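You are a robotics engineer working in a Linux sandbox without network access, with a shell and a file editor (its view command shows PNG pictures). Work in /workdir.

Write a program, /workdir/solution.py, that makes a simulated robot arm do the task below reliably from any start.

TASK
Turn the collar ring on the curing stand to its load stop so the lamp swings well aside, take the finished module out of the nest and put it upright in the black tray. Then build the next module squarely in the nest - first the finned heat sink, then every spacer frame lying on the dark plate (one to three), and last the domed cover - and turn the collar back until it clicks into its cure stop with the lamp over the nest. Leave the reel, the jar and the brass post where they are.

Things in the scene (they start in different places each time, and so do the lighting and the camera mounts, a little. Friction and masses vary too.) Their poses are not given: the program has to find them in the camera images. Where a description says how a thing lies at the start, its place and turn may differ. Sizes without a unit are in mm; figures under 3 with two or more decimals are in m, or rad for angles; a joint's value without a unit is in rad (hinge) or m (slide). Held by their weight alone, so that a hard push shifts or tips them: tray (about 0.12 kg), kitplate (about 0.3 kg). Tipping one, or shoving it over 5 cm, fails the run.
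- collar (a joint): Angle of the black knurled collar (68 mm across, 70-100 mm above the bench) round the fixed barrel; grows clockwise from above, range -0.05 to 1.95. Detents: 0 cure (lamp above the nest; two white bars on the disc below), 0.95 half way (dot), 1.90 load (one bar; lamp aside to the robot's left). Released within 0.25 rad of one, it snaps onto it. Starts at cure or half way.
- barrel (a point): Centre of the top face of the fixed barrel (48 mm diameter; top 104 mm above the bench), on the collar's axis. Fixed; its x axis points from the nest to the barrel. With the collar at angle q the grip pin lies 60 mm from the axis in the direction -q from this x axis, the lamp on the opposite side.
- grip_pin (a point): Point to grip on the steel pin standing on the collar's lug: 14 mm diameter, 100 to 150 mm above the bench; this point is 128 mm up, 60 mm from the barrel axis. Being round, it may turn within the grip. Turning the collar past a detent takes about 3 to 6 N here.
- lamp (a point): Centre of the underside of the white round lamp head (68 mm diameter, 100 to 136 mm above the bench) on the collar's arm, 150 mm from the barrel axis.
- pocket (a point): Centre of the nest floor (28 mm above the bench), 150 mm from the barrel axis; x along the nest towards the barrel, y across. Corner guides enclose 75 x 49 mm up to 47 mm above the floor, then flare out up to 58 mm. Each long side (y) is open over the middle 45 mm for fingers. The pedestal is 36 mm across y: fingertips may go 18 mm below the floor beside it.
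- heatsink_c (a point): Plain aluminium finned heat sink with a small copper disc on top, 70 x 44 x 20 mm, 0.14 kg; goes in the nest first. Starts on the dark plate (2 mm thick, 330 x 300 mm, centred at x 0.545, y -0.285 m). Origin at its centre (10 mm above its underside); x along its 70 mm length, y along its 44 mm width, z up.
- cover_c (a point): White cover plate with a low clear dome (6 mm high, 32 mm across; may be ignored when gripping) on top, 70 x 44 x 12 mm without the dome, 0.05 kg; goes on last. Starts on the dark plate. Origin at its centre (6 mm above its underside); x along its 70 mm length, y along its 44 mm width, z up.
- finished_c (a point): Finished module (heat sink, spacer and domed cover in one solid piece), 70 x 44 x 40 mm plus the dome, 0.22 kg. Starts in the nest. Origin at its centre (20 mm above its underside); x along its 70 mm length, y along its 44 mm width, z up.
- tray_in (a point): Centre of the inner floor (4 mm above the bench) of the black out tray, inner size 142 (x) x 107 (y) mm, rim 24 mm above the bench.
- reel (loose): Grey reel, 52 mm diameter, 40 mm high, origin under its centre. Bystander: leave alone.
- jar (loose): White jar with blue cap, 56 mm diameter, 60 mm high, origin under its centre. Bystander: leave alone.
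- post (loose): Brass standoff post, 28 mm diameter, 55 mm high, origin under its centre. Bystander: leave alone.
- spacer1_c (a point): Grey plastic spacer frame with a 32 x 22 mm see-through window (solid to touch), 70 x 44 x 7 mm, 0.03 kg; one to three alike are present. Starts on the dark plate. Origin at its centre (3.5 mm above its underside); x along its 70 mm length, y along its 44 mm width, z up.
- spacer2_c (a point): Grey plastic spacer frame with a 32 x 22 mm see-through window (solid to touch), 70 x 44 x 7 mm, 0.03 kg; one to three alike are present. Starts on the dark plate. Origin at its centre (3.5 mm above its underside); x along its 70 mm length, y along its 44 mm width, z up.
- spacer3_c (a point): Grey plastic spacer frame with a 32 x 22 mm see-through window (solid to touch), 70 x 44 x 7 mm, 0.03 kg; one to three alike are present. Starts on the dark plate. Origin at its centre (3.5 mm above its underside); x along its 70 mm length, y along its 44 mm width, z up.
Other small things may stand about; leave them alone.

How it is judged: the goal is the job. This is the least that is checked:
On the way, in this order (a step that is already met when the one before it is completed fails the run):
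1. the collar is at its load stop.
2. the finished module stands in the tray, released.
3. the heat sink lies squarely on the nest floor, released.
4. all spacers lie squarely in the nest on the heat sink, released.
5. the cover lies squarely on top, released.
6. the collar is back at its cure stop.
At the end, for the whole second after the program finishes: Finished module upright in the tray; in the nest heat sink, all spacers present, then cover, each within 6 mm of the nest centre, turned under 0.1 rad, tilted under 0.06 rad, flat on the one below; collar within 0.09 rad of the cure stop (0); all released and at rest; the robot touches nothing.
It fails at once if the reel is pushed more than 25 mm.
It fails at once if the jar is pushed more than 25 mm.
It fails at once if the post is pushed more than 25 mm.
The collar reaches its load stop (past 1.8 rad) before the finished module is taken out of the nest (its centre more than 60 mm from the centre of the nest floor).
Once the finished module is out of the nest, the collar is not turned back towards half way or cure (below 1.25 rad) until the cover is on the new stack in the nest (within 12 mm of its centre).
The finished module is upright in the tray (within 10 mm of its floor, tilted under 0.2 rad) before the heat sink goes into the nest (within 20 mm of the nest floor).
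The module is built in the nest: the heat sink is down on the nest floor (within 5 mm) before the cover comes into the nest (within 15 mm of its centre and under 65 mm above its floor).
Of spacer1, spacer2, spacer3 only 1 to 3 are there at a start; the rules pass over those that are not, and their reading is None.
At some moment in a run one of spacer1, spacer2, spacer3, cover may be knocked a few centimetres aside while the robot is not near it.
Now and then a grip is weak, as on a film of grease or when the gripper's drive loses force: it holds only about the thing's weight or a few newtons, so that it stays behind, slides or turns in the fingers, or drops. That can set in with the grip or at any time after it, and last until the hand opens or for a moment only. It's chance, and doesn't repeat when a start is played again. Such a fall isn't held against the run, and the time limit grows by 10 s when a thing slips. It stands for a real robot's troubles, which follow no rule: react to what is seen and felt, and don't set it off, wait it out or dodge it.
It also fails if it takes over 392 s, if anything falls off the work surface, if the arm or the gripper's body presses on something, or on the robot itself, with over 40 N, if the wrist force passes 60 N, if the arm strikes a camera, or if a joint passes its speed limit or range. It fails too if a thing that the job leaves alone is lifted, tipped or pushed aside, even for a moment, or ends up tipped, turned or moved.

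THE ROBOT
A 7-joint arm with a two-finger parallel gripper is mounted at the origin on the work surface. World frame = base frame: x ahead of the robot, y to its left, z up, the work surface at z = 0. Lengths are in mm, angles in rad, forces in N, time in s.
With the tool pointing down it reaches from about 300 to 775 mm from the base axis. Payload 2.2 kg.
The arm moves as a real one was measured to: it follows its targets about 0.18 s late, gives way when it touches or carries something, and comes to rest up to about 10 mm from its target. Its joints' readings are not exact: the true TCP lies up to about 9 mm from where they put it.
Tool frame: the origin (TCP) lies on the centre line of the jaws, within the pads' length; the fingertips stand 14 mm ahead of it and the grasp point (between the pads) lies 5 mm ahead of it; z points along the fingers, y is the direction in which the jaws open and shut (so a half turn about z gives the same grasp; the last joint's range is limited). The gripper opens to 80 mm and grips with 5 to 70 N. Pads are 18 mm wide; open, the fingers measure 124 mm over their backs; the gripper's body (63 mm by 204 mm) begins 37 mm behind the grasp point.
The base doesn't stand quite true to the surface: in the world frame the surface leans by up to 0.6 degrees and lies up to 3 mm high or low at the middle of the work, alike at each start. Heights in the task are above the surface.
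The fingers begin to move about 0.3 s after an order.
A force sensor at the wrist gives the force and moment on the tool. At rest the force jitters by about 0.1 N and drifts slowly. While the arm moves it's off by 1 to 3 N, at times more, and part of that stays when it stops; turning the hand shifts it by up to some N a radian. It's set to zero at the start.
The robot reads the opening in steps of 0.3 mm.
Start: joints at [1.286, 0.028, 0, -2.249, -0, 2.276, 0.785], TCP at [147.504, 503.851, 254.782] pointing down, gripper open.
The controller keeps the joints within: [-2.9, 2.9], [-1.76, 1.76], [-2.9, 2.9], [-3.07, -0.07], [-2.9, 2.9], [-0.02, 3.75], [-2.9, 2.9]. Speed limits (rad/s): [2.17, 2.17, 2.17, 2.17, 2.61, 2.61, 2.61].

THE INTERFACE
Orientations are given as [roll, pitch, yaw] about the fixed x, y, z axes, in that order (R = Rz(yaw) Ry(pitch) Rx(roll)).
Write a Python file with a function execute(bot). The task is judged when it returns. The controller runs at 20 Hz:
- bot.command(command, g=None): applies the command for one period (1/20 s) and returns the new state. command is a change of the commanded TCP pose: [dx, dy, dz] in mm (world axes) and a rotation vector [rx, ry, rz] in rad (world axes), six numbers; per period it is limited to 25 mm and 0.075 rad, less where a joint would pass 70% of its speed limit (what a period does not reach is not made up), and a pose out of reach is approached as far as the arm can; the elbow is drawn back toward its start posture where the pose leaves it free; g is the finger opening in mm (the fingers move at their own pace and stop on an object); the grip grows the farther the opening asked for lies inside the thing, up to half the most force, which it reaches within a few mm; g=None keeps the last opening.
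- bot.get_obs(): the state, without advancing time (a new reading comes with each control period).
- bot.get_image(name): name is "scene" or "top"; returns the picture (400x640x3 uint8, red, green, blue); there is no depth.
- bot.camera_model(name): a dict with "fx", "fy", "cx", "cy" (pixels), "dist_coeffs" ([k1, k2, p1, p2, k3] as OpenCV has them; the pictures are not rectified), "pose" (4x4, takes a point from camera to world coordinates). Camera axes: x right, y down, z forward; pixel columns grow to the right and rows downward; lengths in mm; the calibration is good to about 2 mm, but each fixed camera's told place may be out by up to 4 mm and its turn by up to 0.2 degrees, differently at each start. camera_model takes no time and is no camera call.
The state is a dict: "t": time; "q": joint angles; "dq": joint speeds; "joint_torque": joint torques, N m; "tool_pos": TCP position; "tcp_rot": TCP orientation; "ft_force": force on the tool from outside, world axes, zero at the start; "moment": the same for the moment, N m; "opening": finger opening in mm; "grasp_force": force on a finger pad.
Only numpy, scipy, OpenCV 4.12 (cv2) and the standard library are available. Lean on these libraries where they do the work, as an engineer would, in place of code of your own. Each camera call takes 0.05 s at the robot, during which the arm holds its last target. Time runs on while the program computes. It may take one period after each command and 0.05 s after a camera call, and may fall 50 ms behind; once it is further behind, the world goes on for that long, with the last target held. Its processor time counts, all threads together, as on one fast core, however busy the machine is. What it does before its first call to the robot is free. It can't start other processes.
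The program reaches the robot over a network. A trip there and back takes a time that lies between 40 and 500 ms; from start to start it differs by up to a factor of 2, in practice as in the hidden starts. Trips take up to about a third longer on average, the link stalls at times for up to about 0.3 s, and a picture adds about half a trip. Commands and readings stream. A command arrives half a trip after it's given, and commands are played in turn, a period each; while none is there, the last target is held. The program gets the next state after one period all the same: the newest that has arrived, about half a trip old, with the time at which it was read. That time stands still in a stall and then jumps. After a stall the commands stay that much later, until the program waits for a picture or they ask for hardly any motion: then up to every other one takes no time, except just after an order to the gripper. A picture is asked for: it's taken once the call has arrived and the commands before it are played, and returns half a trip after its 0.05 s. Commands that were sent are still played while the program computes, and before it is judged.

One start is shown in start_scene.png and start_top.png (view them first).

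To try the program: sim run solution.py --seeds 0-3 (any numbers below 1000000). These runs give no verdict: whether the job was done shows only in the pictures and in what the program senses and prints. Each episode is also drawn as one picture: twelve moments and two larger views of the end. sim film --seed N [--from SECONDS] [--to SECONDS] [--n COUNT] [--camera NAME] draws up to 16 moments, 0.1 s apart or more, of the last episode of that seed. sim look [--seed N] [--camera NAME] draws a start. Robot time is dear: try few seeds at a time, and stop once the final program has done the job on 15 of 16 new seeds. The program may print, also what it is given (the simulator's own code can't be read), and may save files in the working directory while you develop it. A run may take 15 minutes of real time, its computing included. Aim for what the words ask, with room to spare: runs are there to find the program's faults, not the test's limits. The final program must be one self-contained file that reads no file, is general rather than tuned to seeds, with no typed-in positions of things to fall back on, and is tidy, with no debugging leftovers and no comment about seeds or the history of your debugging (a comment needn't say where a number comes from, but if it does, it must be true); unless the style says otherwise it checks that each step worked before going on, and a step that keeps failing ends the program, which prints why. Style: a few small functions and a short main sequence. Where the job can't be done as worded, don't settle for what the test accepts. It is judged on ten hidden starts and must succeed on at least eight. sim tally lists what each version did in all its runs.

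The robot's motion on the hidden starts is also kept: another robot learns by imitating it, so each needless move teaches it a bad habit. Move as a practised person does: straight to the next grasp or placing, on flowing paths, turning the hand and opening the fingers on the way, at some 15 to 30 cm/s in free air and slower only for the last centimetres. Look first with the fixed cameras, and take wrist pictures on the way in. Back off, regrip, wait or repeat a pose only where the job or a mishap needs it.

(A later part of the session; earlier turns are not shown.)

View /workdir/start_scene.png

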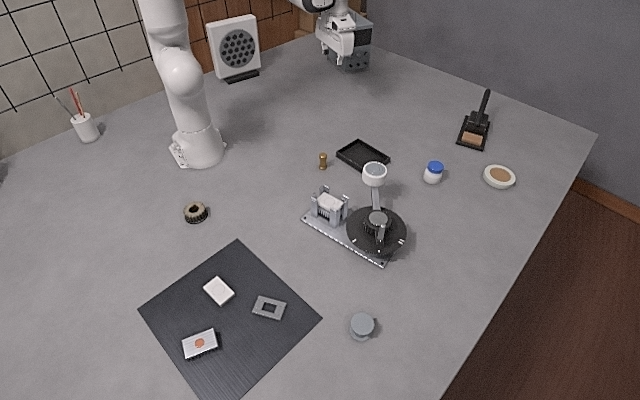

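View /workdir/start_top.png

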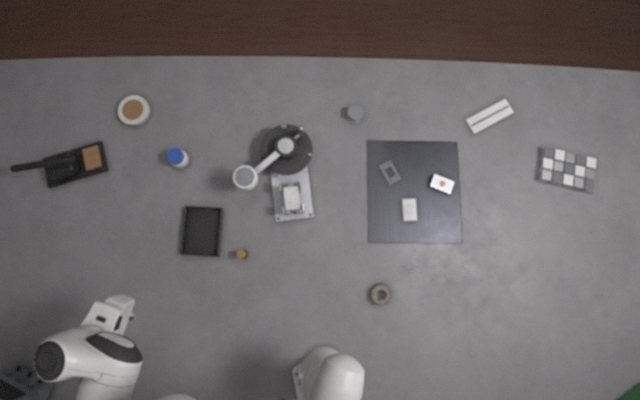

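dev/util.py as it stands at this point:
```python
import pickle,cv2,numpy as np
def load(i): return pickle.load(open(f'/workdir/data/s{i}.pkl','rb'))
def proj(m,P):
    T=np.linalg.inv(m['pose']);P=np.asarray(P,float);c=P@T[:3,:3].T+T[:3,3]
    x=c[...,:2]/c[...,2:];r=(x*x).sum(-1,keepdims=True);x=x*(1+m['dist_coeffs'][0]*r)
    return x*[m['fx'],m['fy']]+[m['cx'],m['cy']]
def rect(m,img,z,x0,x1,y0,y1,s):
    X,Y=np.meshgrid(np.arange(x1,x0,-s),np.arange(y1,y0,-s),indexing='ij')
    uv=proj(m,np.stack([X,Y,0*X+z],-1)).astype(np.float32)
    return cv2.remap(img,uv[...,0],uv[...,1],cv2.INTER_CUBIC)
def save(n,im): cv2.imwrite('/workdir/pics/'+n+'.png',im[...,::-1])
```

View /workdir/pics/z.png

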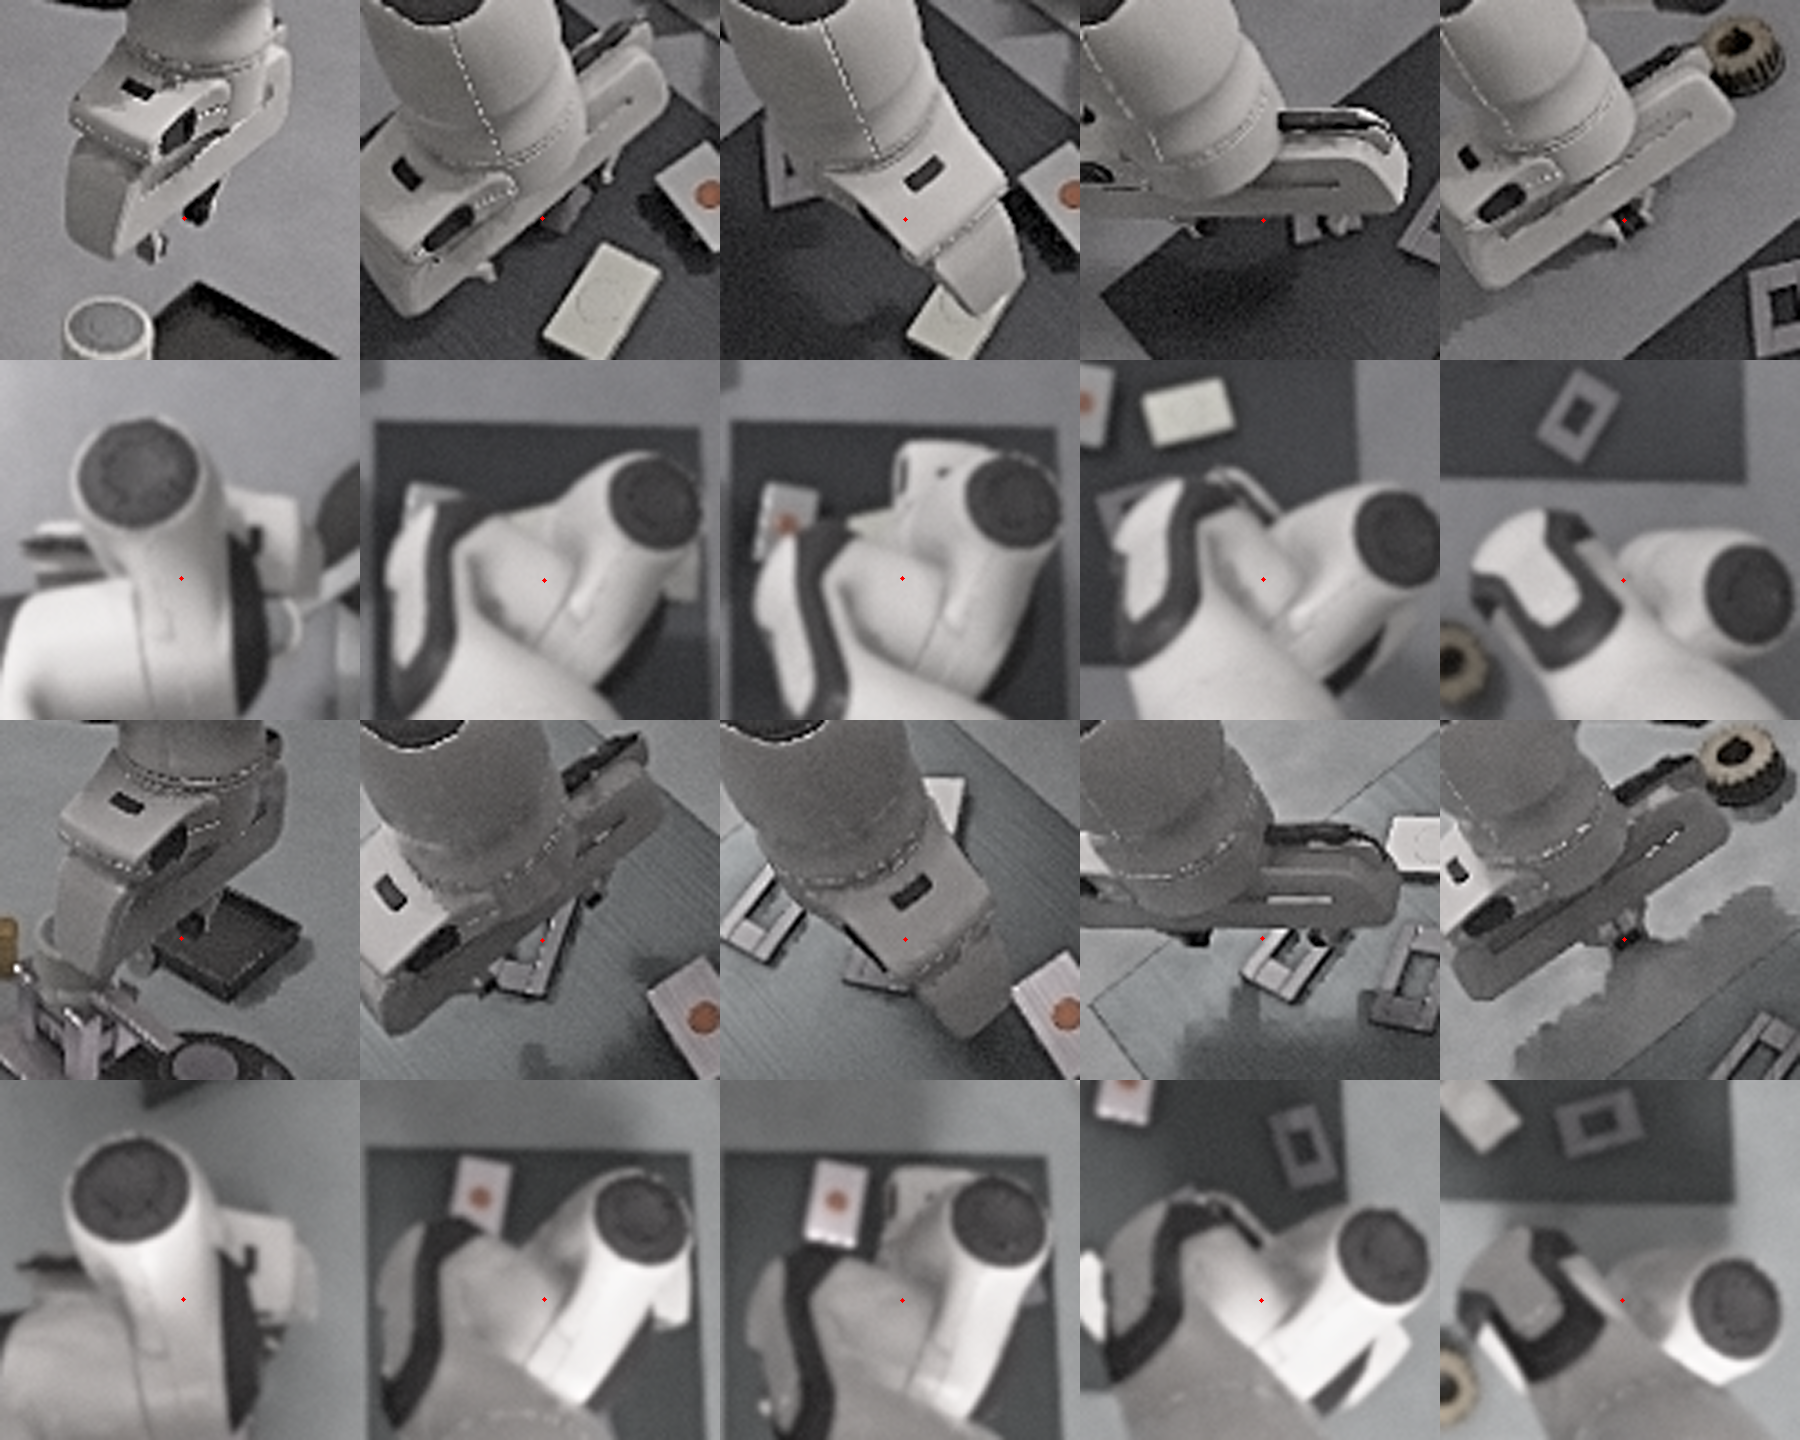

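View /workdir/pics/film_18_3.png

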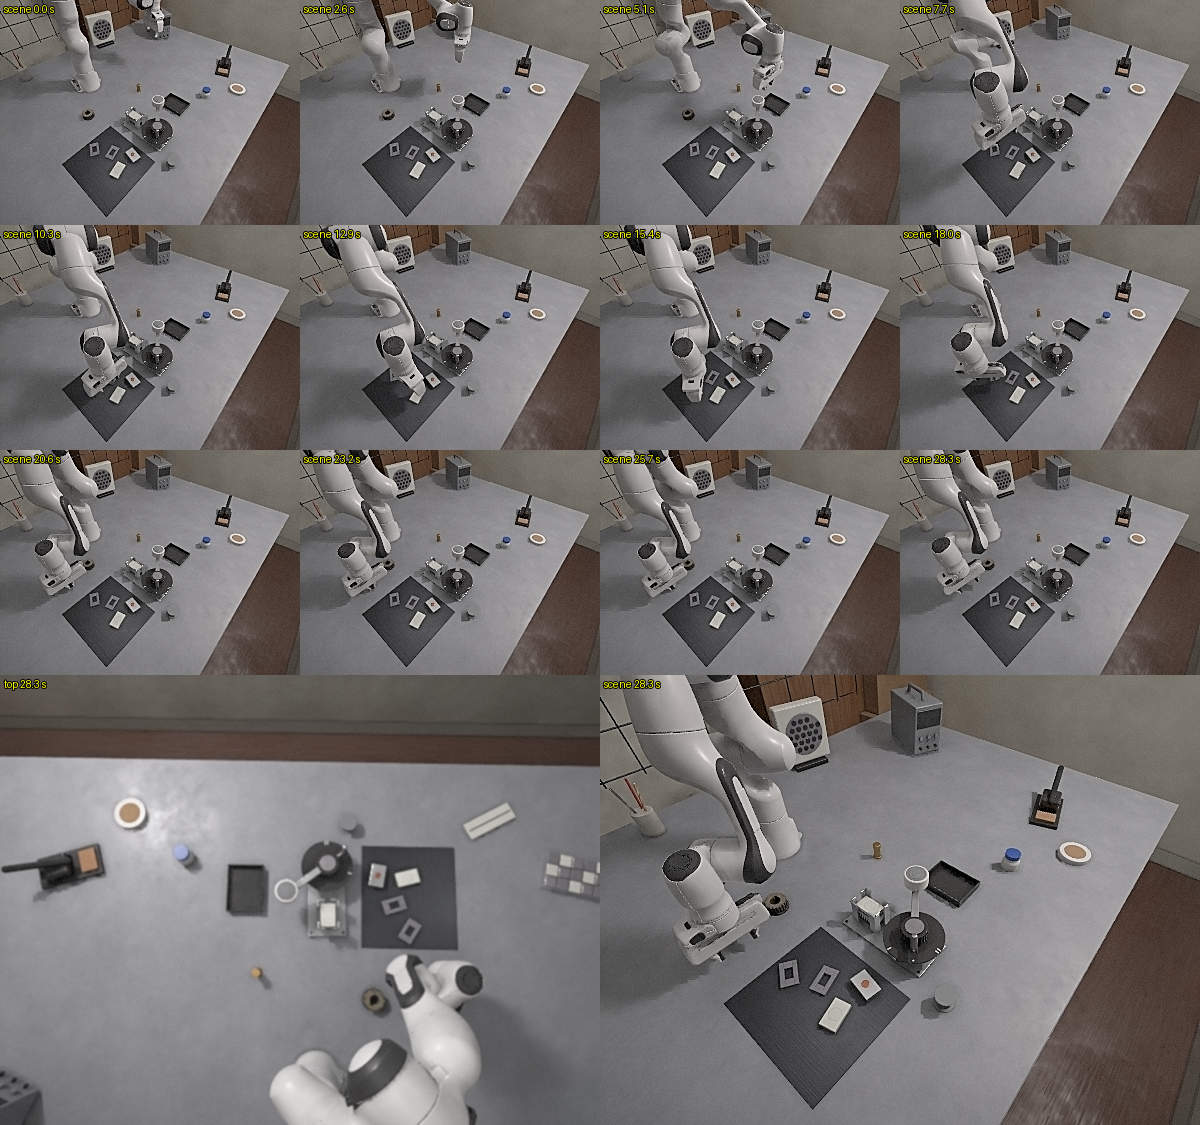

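```bash
cd /workdir/dev; cat > vision.py <<'E'
"""Swap the finished module on the curing stand for a newly stacked one.

Things are located by fitting their outlines to the edges in both fixed cameras.  Poses are
(x, y, yaw) in the bench frame, in mm and rad.  The arm follows rounded paths, trims its rest
error from its own readings and sets things down by feel.
"""
from collections import deque, namedtuple

import cv2
import numpy as np
from scipy.optimize import least_squares
from scipy.spatial.transform import Rotation

# ---------------------------------------------------------------- the things

PLATE_POSE, PLATE_SIZE, PLATE_TOP = np.array([545.0, -285.0, 0.0]), (330, 300), 2.0
LENGTH, WIDTH = 70.0, 44.0
HEIGHT = {"heat sink": 20.0, "spacer": 7.0, "cover": 12.0, "module": 40.0}
CURE, HALF_WAY, LOAD = 0.0, 0.95, 1.90
PIN_RADIUS, PIN_HEIGHT, LAMP_RADIUS = 60.0, 128.0, 150.0
NEST_FLOOR, GUIDE_TOP, TRAY_FLOOR = 28.0, 86.0, 4.0


class Failure(Exception):
    """A step that cannot be completed."""


def turn(points, angle):
    """Points (2-D or 3-D) turned about the z axis."""
    out = np.array(points, float)
    c, s = np.cos(angle), np.sin(angle)
    out[..., :2] = out[..., :2] @ np.array([[c, s], [-s, c]])
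    return out


def wrap(angle, period=2 * np.pi):
    return (angle + period / 2) % period - period / 2


# An outline has one row per edge point: x, y, z, the outward normal, and the contrast
# (+1 brighter inside, -1 darker inside, 0 either).

def circle(radius, z, contrast, centre=(0, 0), count=40):
    a = np.linspace(0, 2 * np.pi, count, endpoint=False)
    normal = np.c_[np.cos(a), np.sin(a), 0 * a]
    return np.c_[normal * radius + [*centre, z], normal, np.full(count, contrast)]


def rectangle(length, width, z, contrast, centre=(0, 0), step=4.0):
    rows = []
    for nx, ny in ((1, 0), (0, 1), (-1, 0), (0, -1)):
        out, half = (length / 2, width / 2) if nx else (width / 2, length / 2)
        for t in np.linspace(3 - half, half - 3, int(2 * half / step)):
            rows.append((centre[0] + nx * out - ny * t, centre[1] + ny * out + nx * t, z,
                         nx, ny, 0, contrast))
    return np.array(rows)


def placed(outline, pose):
    return np.c_[turn(outline[:, :3], pose[2]) + [pose[0], pose[1], 0],
                 turn(outline[:, 3:6], pose[2]), outline[:, 6]]


def part_outline(kind, floor=PLATE_TOP):
    top = floor + HEIGHT[kind]
    if kind == "spacer":
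        return np.r_[rectangle(LENGTH, WIDTH, top, 0), rectangle(32, 22, top, 0, step=3)]
    return rectangle(LENGTH, WIDTH, top, 1)


def stand_base_outline():
    edge = rectangle(275, 120, 10, 0, (-72.5, 0), step=6)
    holes = [circle(4, 10, -1, (-200, y), 8) for y in (-50, 50)]
    return np.vstack([edge[edge[:, 0] < -90], *holes])


PLATE = rectangle(*PLATE_SIZE, PLATE_TOP, 0, step=8)
HUB = np.r_[circle(24, 104, 1), circle(78, 67, -1, count=70)]
STAND = np.r_[HUB, stand_base_outline()]
LAMP = np.r_[circle(27, 136, -1, (-LAMP_RADIUS, 0)), circle(34, 136, 1, (-LAMP_RADIUS, 0))]
TRAY = rectangle(148, 113, 24, -1, step=6)


# ---------------------------------------------------------------- vision

class Camera:
    """A fixed camera and its latest picture."""

    def __init__(self, name, model):
        self.name = name
        self.told_pose = np.array(model["pose"], float)
        self.focal = np.array([model["fx"], model["fy"]])
        self.centre = np.array([model["cx"], model["cy"]])
        self.radial = np.array(model["dist_coeffs"])[[0, 1, 4]]
        self.correct(np.zeros(6))

    def correct(self, correction):
        """Shift (mm) and turn (mrad) the camera from its told pose."""
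        self.correction = correction
        self.position = self.told_pose[:3, 3] + correction[:3]
        self.rotation = cv2.Rodrigues(correction[3:] / 1000)[0] @ self.told_pose[:3, :3]

    def show(self, picture):
        self.rgb = picture.astype(np.float32)
        self.grey = np.sqrt(cv2.cvtColor(self.rgb, cv2.COLOR_RGB2GRAY) + 10)

    def project(self, points):
        c = (points - self.position) @ self.rotation
        xy = c[..., :2] / c[..., 2:]
        r2 = xy[..., :1] ** 2 + xy[..., 1:] ** 2
        k1, k2, k3 = self.radial
        return xy * (1 + r2 * (k1 + r2 * (k2 + r2 * k3))) * self.focal + self.centre

    @staticmethod
    def sample(image, pixels):
        return cv2.remap(image, pixels.astype(np.float32), None, cv2.INTER_CUBIC,
                         borderMode=cv2.BORDER_REPLICATE)

    def edges(self, outline, reach):
        """For each outline point: the nearby edge pixel, the edge's normal and its strength."""
        points, outward, contrast = outline[:, :3], outline[:, 3:6], outline[:, 6:]
        pixels = self.project(points)
        along = self.project(points + turn(outward, np.pi / 2)) - pixels
        normal = turn(along, np.pi / 2) / np.linalg.norm(along, axis=1, keepdims=True)
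        steps = np.arange(-reach - 0.5, reach + 0.51, 0.25)
        profile = self.sample(self.grey, pixels[:, None] + steps[:, None] * normal[:, None])
        drop = profile[:, :-4] - profile[:, 4:]
        drop = np.where(contrast == 0, abs(drop), drop * contrast)
        best = drop.argmax(1)
        height, width = self.grey.shape
        seen = (best > 0) & (best < drop.shape[1] - 1) & (pixels > 3).all(1)
        seen &= (pixels < [width - 4, height - 4]).all(1)
        strength = np.clip(drop.max(1), 0, None) * seen
        return pixels + steps[2 + best, None] * normal, normal, strength / (strength + 0.3)


def grid(area, step):
    return np.stack(np.meshgrid(np.arange(area[0], area[1], step),
                                np.arange(area[2], area[3], step), indexing="ij"), -1)


def match(camera, outline, area, yaws, step=2.5):
    """How well the picture's edges follow the outline (up to 1), by yaw and place in the area."""
    half = int(np.hypot(outline[:, 0], outline[:, 1]).max() / step) + 2
    places = grid(area, step)
    rim = half * step
    wide = grid((area[0] - rim, places[-1, 0, 0] + rim + 1, area[2] - rim, places[0, -1, 1] + rim + 1), step)
    score = np.zeros((len(yaws), *places.shape[:2]), np.float32)
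    for z, signed in {(row[2], row[6] != 0) for row in outline}:
        flat = camera.sample(camera.grey, camera.project(np.dstack([wide, np.full(wide.shape[:2], z)])))
        fall = -(cv2.Sobel(flat, cv2.CV_32F, 0, 1) + 1j * cv2.Sobel(flat, cv2.CV_32F, 1, 0)) / 8
        size = abs(fall) + 1e-6
        power = 1 if signed else 2
        field = (fall / size) ** power * size / (size + 0.15)
        field = np.dstack([field.real, field.imag]).astype(np.float32)
        layer = outline[(outline[:, 2] == z) & ((outline[:, 6] != 0) == signed)]
        for k, yaw in enumerate(yaws):
            rows = placed(layer, (0, 0, yaw))
            want = ((rows[:, 3] + 1j * rows[:, 4]) * (rows[:, 6] if signed else 1)) ** power
            template = np.zeros((2 * half + 1, 2 * half + 1, 2), np.float32)
            np.add.at(template, tuple((np.rint(rows[:, :2] / step).astype(int) + half).T),
                      np.c_[want.real, want.imag])
            score[k] += cv2.matchTemplate(field, template, cv2.TM_CCORR)
    return score / len(outline)


def best_pose(score, area, yaws, step=2.5):
    k, i, j = np.unravel_index(score.argmax(), score.shape)
    return np.array([area[0] + i * step, area[2] + j * step, yaws[k]]), float(score[k, i, j])


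def search(cameras, outline, area, yaws, step=2.5):
    score = sum(match(camera, outline, area, yaws, step) for camera in cameras) / len(cameras)
    return best_pose(score, area, yaws, step)


def around(pose, reach):
    return pose[0] - reach, pose[0] + reach + 1, pose[1] - reach, pose[1] + reach + 1


def edge_misfit(camera, outline, found):
    pixels, normal, strength = found
    return ((camera.project(outline[:, :3]) - pixels) * normal).sum(1) * strength


def refine(cameras, outline, pose, reaches=(2.0, 1.25)):
    """The pose near the given one that lays the outline best on the edges."""
    start = np.array(pose, float)
    for reach in reaches:
        found = [camera.edges(placed(outline, pose), reach) for camera in cameras]

        def misfit(p):
            rows = placed(outline, p)
            return np.concatenate([edge_misfit(c, rows, f) for c, f in zip(cameras, found)]
                                  + [0.01 * (p - start)])

        pose = least_squares(misfit, pose, loss="soft_l1", f_scale=0.3, x_scale=[1, 1, 0.02],
                             max_nfev=6).x
    return pose


def register(cameras, stand=None, collar=None, reaches=(2.0, 1.25)):
    """Correct the cameras' poses so that both see the plate (and one stand) in the same place."""
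    def scene(p):
        rows = [placed(PLATE, PLATE_POSE)]
        if stand is not None:
            rows += [placed(STAND, p[12:15]), placed(LAMP, (p[12], p[13], p[14] - p[15]))]
        return np.vstack(rows)

    def misfit(p):
        rows = scene(p)
        for k, camera in enumerate(cameras):
            camera.correct(p[6 * k:6 * k + 6])
        errors = np.concatenate([edge_misfit(c, rows, f) for c, f in zip(cameras, found)])
        return np.r_[errors / np.sqrt(0.3 + abs(errors)), (p[:12] - CAMERA_BIAS) * CAMERA_TRUST]

    p = np.concatenate([c.correction for c in cameras] + ([] if stand is None else [stand, [collar]]))
    for reach in reaches:
        found = [camera.edges(scene(p), reach) for camera in cameras]
        p = least_squares(misfit, p, x_scale="jac", max_nfev=5).x
        misfit(p)
    return p[12:]

CAMERA_BIAS = np.zeros(12)
CAMERA_TRUST = np.tile([0.4, 0.4, 0.4, 0.4, 0.4, 0.4], 2)
WORK_AREA = (330, 760, -160, 400)


def find_stand(cameras):
    """The stand's pose (origin on the barrel axis) and the collar's angle."""
    register(cameras, reaches=(5.0, 2.0))
    hub, _ = search(cameras, HUB, WORK_AREA, [0.0], 3.0)
    hub = refine(cameras, HUB, hub)
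    yaws = np.arange(-np.pi, np.pi, 0.015)
    lamp = yaws[np.argmax(support(cameras, LAMP, hub, yaws))]
    collars = (CURE, HALF_WAY)
    base = [support(cameras, stand_base_outline(), hub, lamp + q + np.arange(-0.04, 0.041, 0.01)).max()
            for q in collars]
    collar = collars[np.argmax(base)]
    fit = register(cameras, np.r_[hub[:2], lamp + collar], collar, (2.5, 1.5, 1.25))
    return fit[:3], fit[3], base


def support(cameras, outline, place, yaws):
    """How well the edges follow the outline at one place, for each yaw."""
    rows = np.array([placed(outline, (place[0], place[1], yaw)) for yaw in yaws])
    total = 0
    for camera in cameras:
        inner, outer = (camera.sample(camera.grey, camera.project(rows[..., :3] + d * rows[..., 3:6]))
                        for d in (-2, 2))
        drop = np.where(rows[..., 6] == 0, abs(inner - outer), (inner - outer) * rows[..., 6])
        total += (drop / (abs(drop) + 0.4)).mean(1)
    return total / len(cameras)


def find_tray(cameras):
    pose, score = search(cameras, TRAY, (300, 760, 0, 520), np.arange(-np.pi / 2, np.pi / 2, 0.08), 4.0)
    return refine(cameras, TRAY, pose), score


def copper(cameras, area, z, step=2.5):
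    """How copper-coloured each place is, from 0 to 1."""
    places = grid(area, step)
    points = np.dstack([places, np.full(places.shape[:2], z)])
    tint = []
    for camera in cameras:
        rgb = cv2.blur(camera.sample(camera.rgb, camera.project(points)), (5, 5))
        tint.append((rgb[..., 0] - rgb[..., 2]) / (rgb[..., 0] + 20))
    return np.clip(np.max(tint, 0) / 0.25, 0, 1)


def find_parts(cameras, area):
    yaws = np.arange(-np.pi / 2, np.pi / 2, np.pi / 30)
    places = grid(area, 2.5)
    scores = {kind: sum(match(c, part_outline(kind), area, yaws) for c in cameras) / len(cameras)
              for kind in ("heat sink", "cover", "spacer")}
    tint = copper(cameras, area, PLATE_TOP + HEIGHT["heat sink"])
    scores["heat sink"] += 0.4 * (tint - 0.5)
    out = []
    for kind in ("heat sink", "cover", "spacer", "spacer", "spacer", "spacer"):
        pose, score = best_pose(scores[kind], area, yaws)
        pose = refine(cameras, part_outline(kind), pose)
        out.append((kind, pose, score))
        for s in scores.values():
            s[:, np.linalg.norm(places - pose[:2], axis=-1) < 42] = -1
    return out
E
cat > t1.py <<'E'
import os; os.environ['OMP_NUM_THREADS']='1';os.environ['OPENBLAS_NUM_THREADS']='1'
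from vision import *
from util import load,save
import time,sys,pickle
cv2.setNumThreads(1)
np.set_printoptions(precision=2,suppress=True,linewidth=200)
ims=[];R={}
for i in range(16):
    d=load(i);C=[Camera(n,d[n+'_m']) for n in('scene','top')]
    for c in C:c.show(d[c.name][0])
    t=time.time();st,q,b=find_stand(C);t1=time.time();tr,ts=find_tray(C);t2=time.time()
    P=find_parts(C,(365,725,-450,-120));t3=time.time()
    print(i,st,round(q,3),np.array(b),'tray',tr,round(ts,2),np.array([p[2] for p in P]),np.array([t1-t,t2-t1,t3-t2]))
    R[i]=(C,st,q,tr,P)
    im=cv2.resize(d['scene'][0],None,fx=2,fy=2,interpolation=cv2.INTER_CUBIC)
    for o in [placed(STAND,st),placed(LAMP,st-[0,0,q]),placed(TRAY,tr)]+[placed(part_outline(k),p) for k,p,s in P if s>.3]:
        for u,v in C[0].project(o[:,:3]): im[int(v*2+1)%800,int(u*2+1)%1280]=(255,0,0)
    ims.append(im[240:790,260:860])
print(np.mean([np.r_[r[0][0].correction,r[0][1].correction] for r in R.values()],0),np.std([np.r_[r[0][0].correction,r[0][1].correction] for r in R.values()],0))
pickle.dump(R,open('R.pkl','wb'))
save('z',np.vstack([np.hstack(ims[k:k+3]) for k in (0,3,6)]))
E
python3 t1.py
```

View /workdir/pics/z.png

```text
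0 [685.92 -44.72  -0.2 ] 0.974 [0.22 0.75] tray [584.58 303.85   1.44] 0.5 [1.11 0.92 0.85 0.23 0.23 0.22] [0.65 0.5  1.35]
1 [548.7  188.05   0.18] 0.971 [0.37 0.67] tray [471.63 373.92   0.  ] 0.46 [1.1  0.89 0.8  0.79 0.72 0.27] [0.54 0.53 1.36]
2 [579.62 -46.35  -0.17] -0.022 [0.6  0.32] tray [391.2  207.01  -0.12] 0.57 [1.08 0.92 0.84 0.8  0.34 0.27] [0.51 0.52 1.27]
3 [624.63 -20.9    0.03] 0.949 [0.29 0.61] tray [575.69 216.45  -1.55] 0.57 [1.1  0.89 0.85 0.81 0.26 0.26] [0.53 0.57 1.36]
4 [588.85 153.65  -0.17] -0.002 [0.66 0.16] tray [430.64 372.27  -0.  ] 0.65 [1.12 0.9  0.74 0.73 0.68 0.28] [0.48 0.44 1.16]
5 [636.16  12.25  -0.08] 0.969 [0.25 0.71] tray [537.42 304.84  -0.1 ] 0.49 [1.11 0.9  0.82 0.35 0.28 0.26] [0.53 0.49 1.4 ]
6 [603.67  38.53  -0.05] 0.972 [0.2  0.67] tray [436.03 342.82   0.09] 0.65 [1.11 0.9  0.85 0.7  0.27 0.26] [0.46 0.43 1.1 ]
7 [589.14  34.2   -0.11] 0.947 [0.25 0.7 ] tray [481.56 342.98  -0.07] 0.62 [1.12 0.89 0.8  0.27 0.26 0.24] [0.43 0.41 1.13]
8 [587.93 131.03   0.12] 0.95 [0.34 0.6 ] tray [521.93 354.21  -0.06] 0.66 [1.09 0.92 0.83 0.81 0.37 0.27] [0.41 0.38 0.97]
9 [585.86  59.7    0.11] 0.947 [0.29 0.65] tray [506.82 261.2    1.45] 0.44 [1.12 0.9  0.84 0.82 0.31 0.3 ] [0.52 0.43 1.16]
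10 [616.61  80.36  -0.63] -0.002 [0.29 0.28] tray [588.62 358.93  -1.6 ] 0.49 [1.12 0.9  0.77 0.26 0.25 0.21] [0.43 0.48 1.33]
11 [588.13 -53.14  -0.19] 0.952 [0.24 0.68] tray [395.28 216.99   0.  ] 0.67 [1.1  0.9  0.81 0.26 0.24 0.24] [0.48 0.38 1.04]
12 [661.16 184.9   -0.13] 0.955 [0.24 0.66] tray [354.56 370.37   0.02] 0.73 [1.08 0.9  0.81 0.8  0.79 0.3 ] [0.45 0.4  1.03]
13 [631.58 113.91  -0.09] 0.967 [0.21 0.64] tray [341.26 421.51  -1.51] 0.46 [1.11 0.91 0.81 0.29 0.24 0.24] [0.48 0.43 1.13]
14 [536.41 191.47   0.14] -0.017 [0.59 0.15] tray [498.52 395.26  -0.13] 0.59 [1.11 0.91 0.82 0.81 0.32 0.31] [0.42 0.43 0.96]
15 [579.08 143.88  -0.19] -0.019 [0.67 0.17] tray [341.76 326.15   0.1 ] 0.65 [1.   0.86 0.63 0.25 0.24 0.22] [0.37 0.35 1.15]
[ 0.8   0.78 -0.39 -2.38  0.77 -1.64 -1.13  1.11  2.81 -1.49  0.01  1.54] [1.29 1.38 1.68 1.36 1.41 1.1  1.24 1.15 1.57 1.28 1.52 1.36]
```

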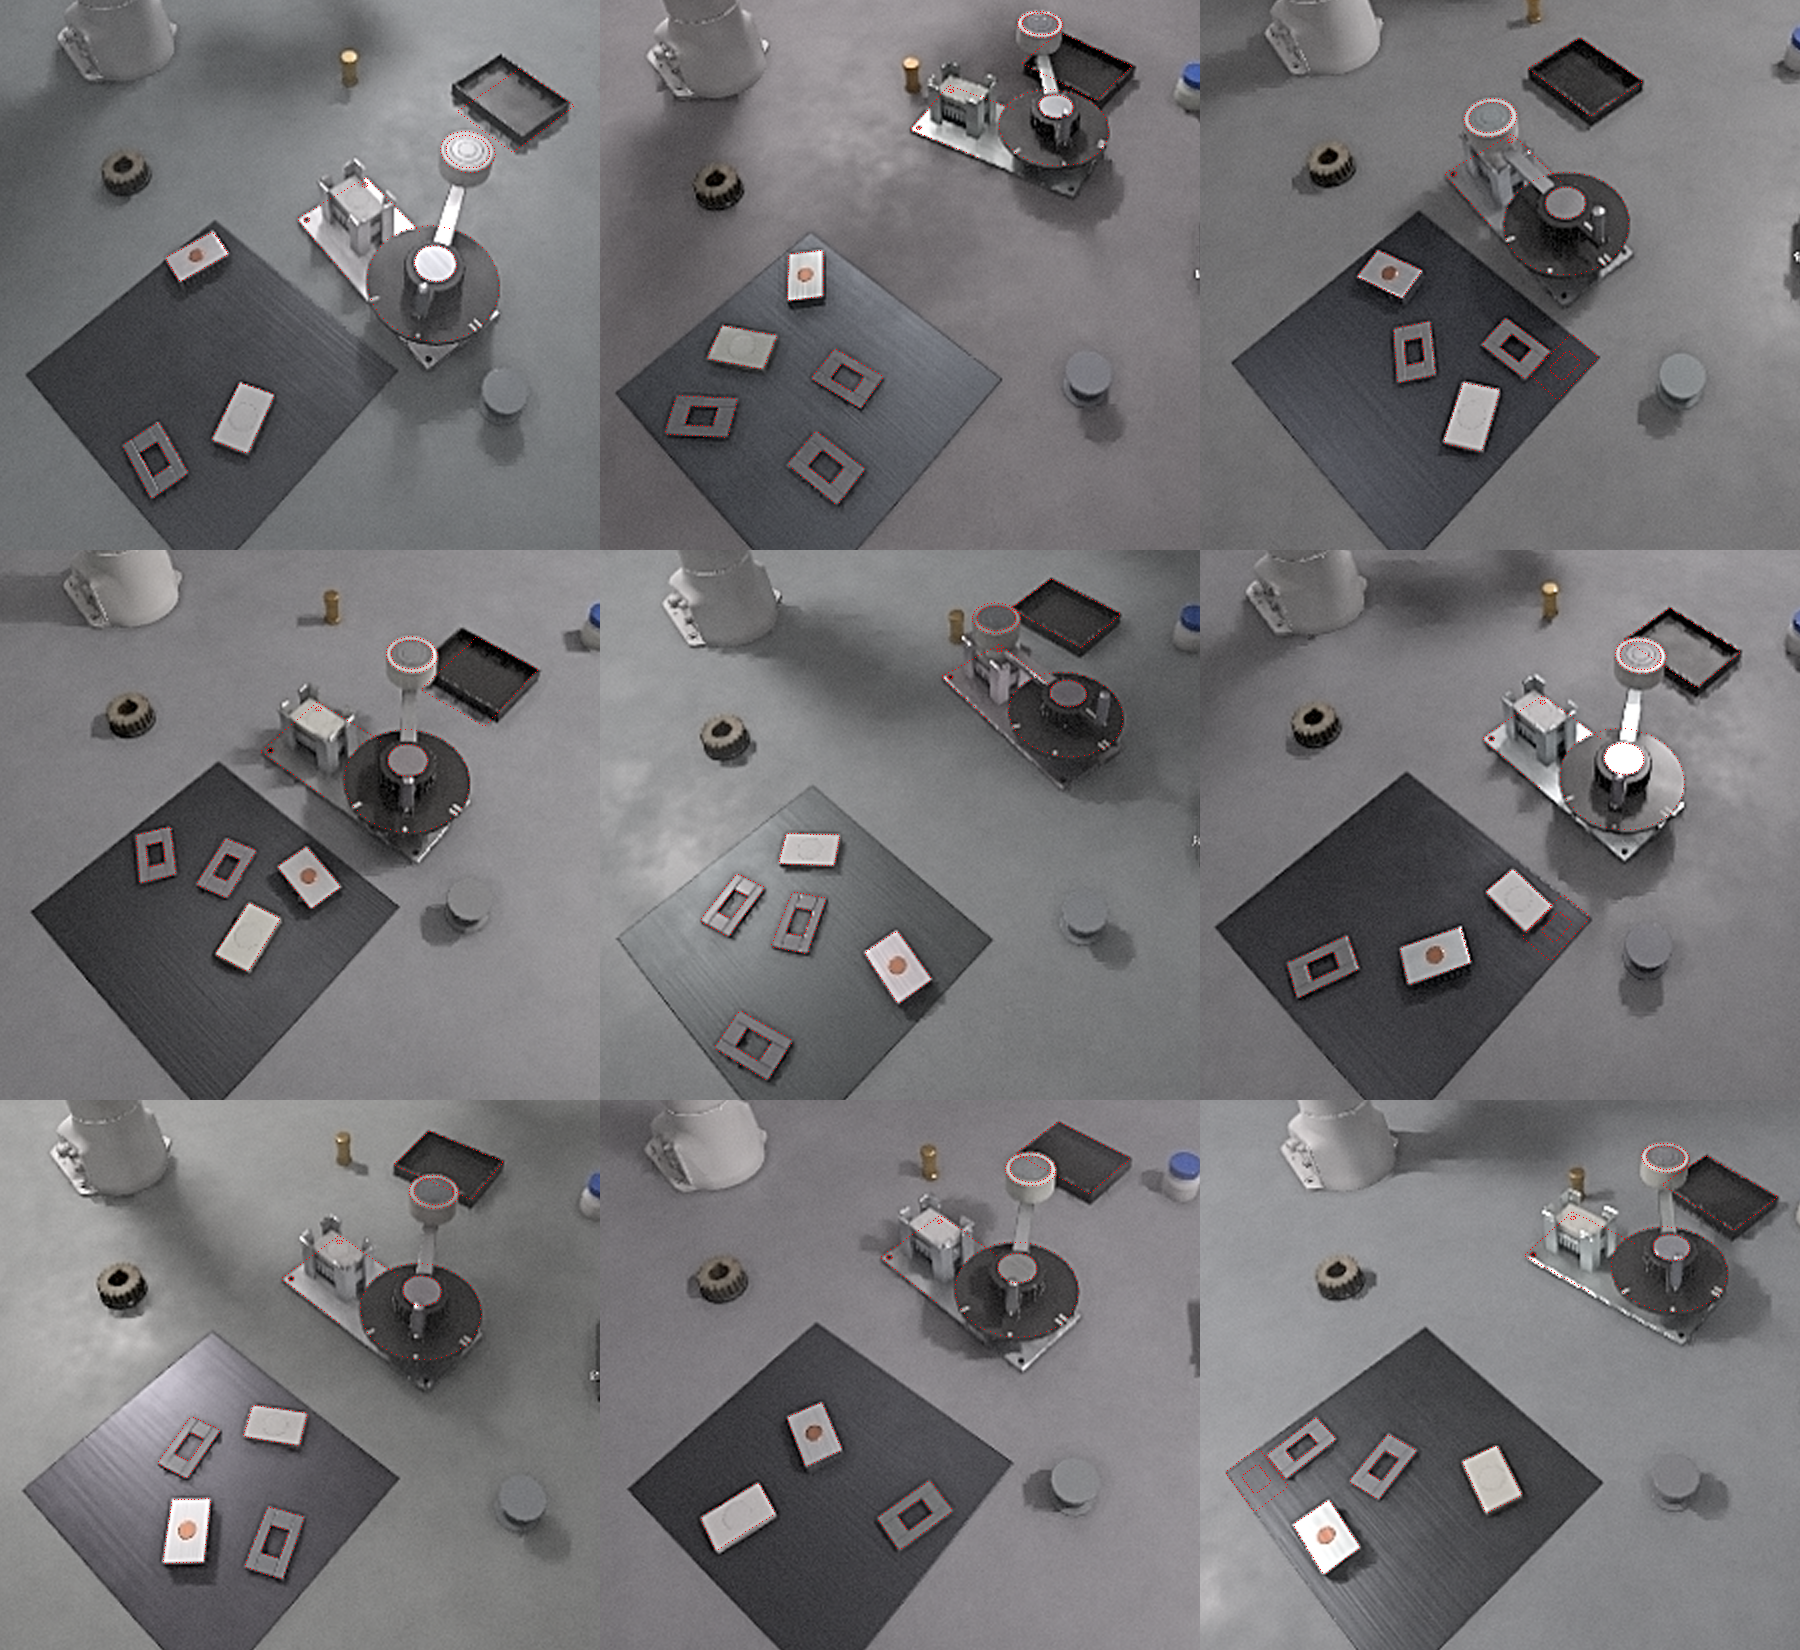

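```bash
cd /workdir/dev; cat > t2.py <<'E'
from vision import *
from util import save
import pickle
np.set_printoptions(precision=2,suppress=True,linewidth=200)
R=pickle.load(open('R.pkl','rb'))
def rs(c,p,z,x0,x1,h,s=.5):
    Y,X=np.mgrid[h:-h:-s,x0:x1:s];P=turn(np.dstack([X,Y,0*X+z]),p[2])+[p[0],p[1],0]
    return c.sample(c.rgb,c.project(P))
def gr(im,x0,h):
    im=np.clip(im*1.3,0,255).astype(np.uint8)
    for x in range(-200,101,50): im[::3,2*(x-x0):2*(x-x0)+1 if x>=x0 else 0]=(255,0,0)
    for y in (-50,0,50): im[2*(h-y),::3]=(255,0,0)
    return im
rows=[]
S=[i for i in R if i!=10]
for z in (10,67):
    rows.append(np.hstack([gr(np.mean([rs(R[i][0][k],R[i][1],z,-240,110,100) for i in S],0),-240,100) for k in(0,1)]))
S=[2,4,6,7,8,11,12,14,15]
r=np.hstack([gr(np.mean([rs(R[i][0][k],R[i][3],z,-100,100,100) for i in S],0),-100,100)[:,:] for k,z in((0,24),(0,0),(1,24))])
rows.append(np.pad(r,((0,0),(0,200),(0,0))))
rows.append(np.hstack([gr(rs(R[10][0][k],np.r_[R[10][1][:2],.3],10,-240,110,100),-240,100) for k in(0,1)]))
save('z',np.vstack(rows))
E
python3 t2.py
```

View /workdir/pics/z.png

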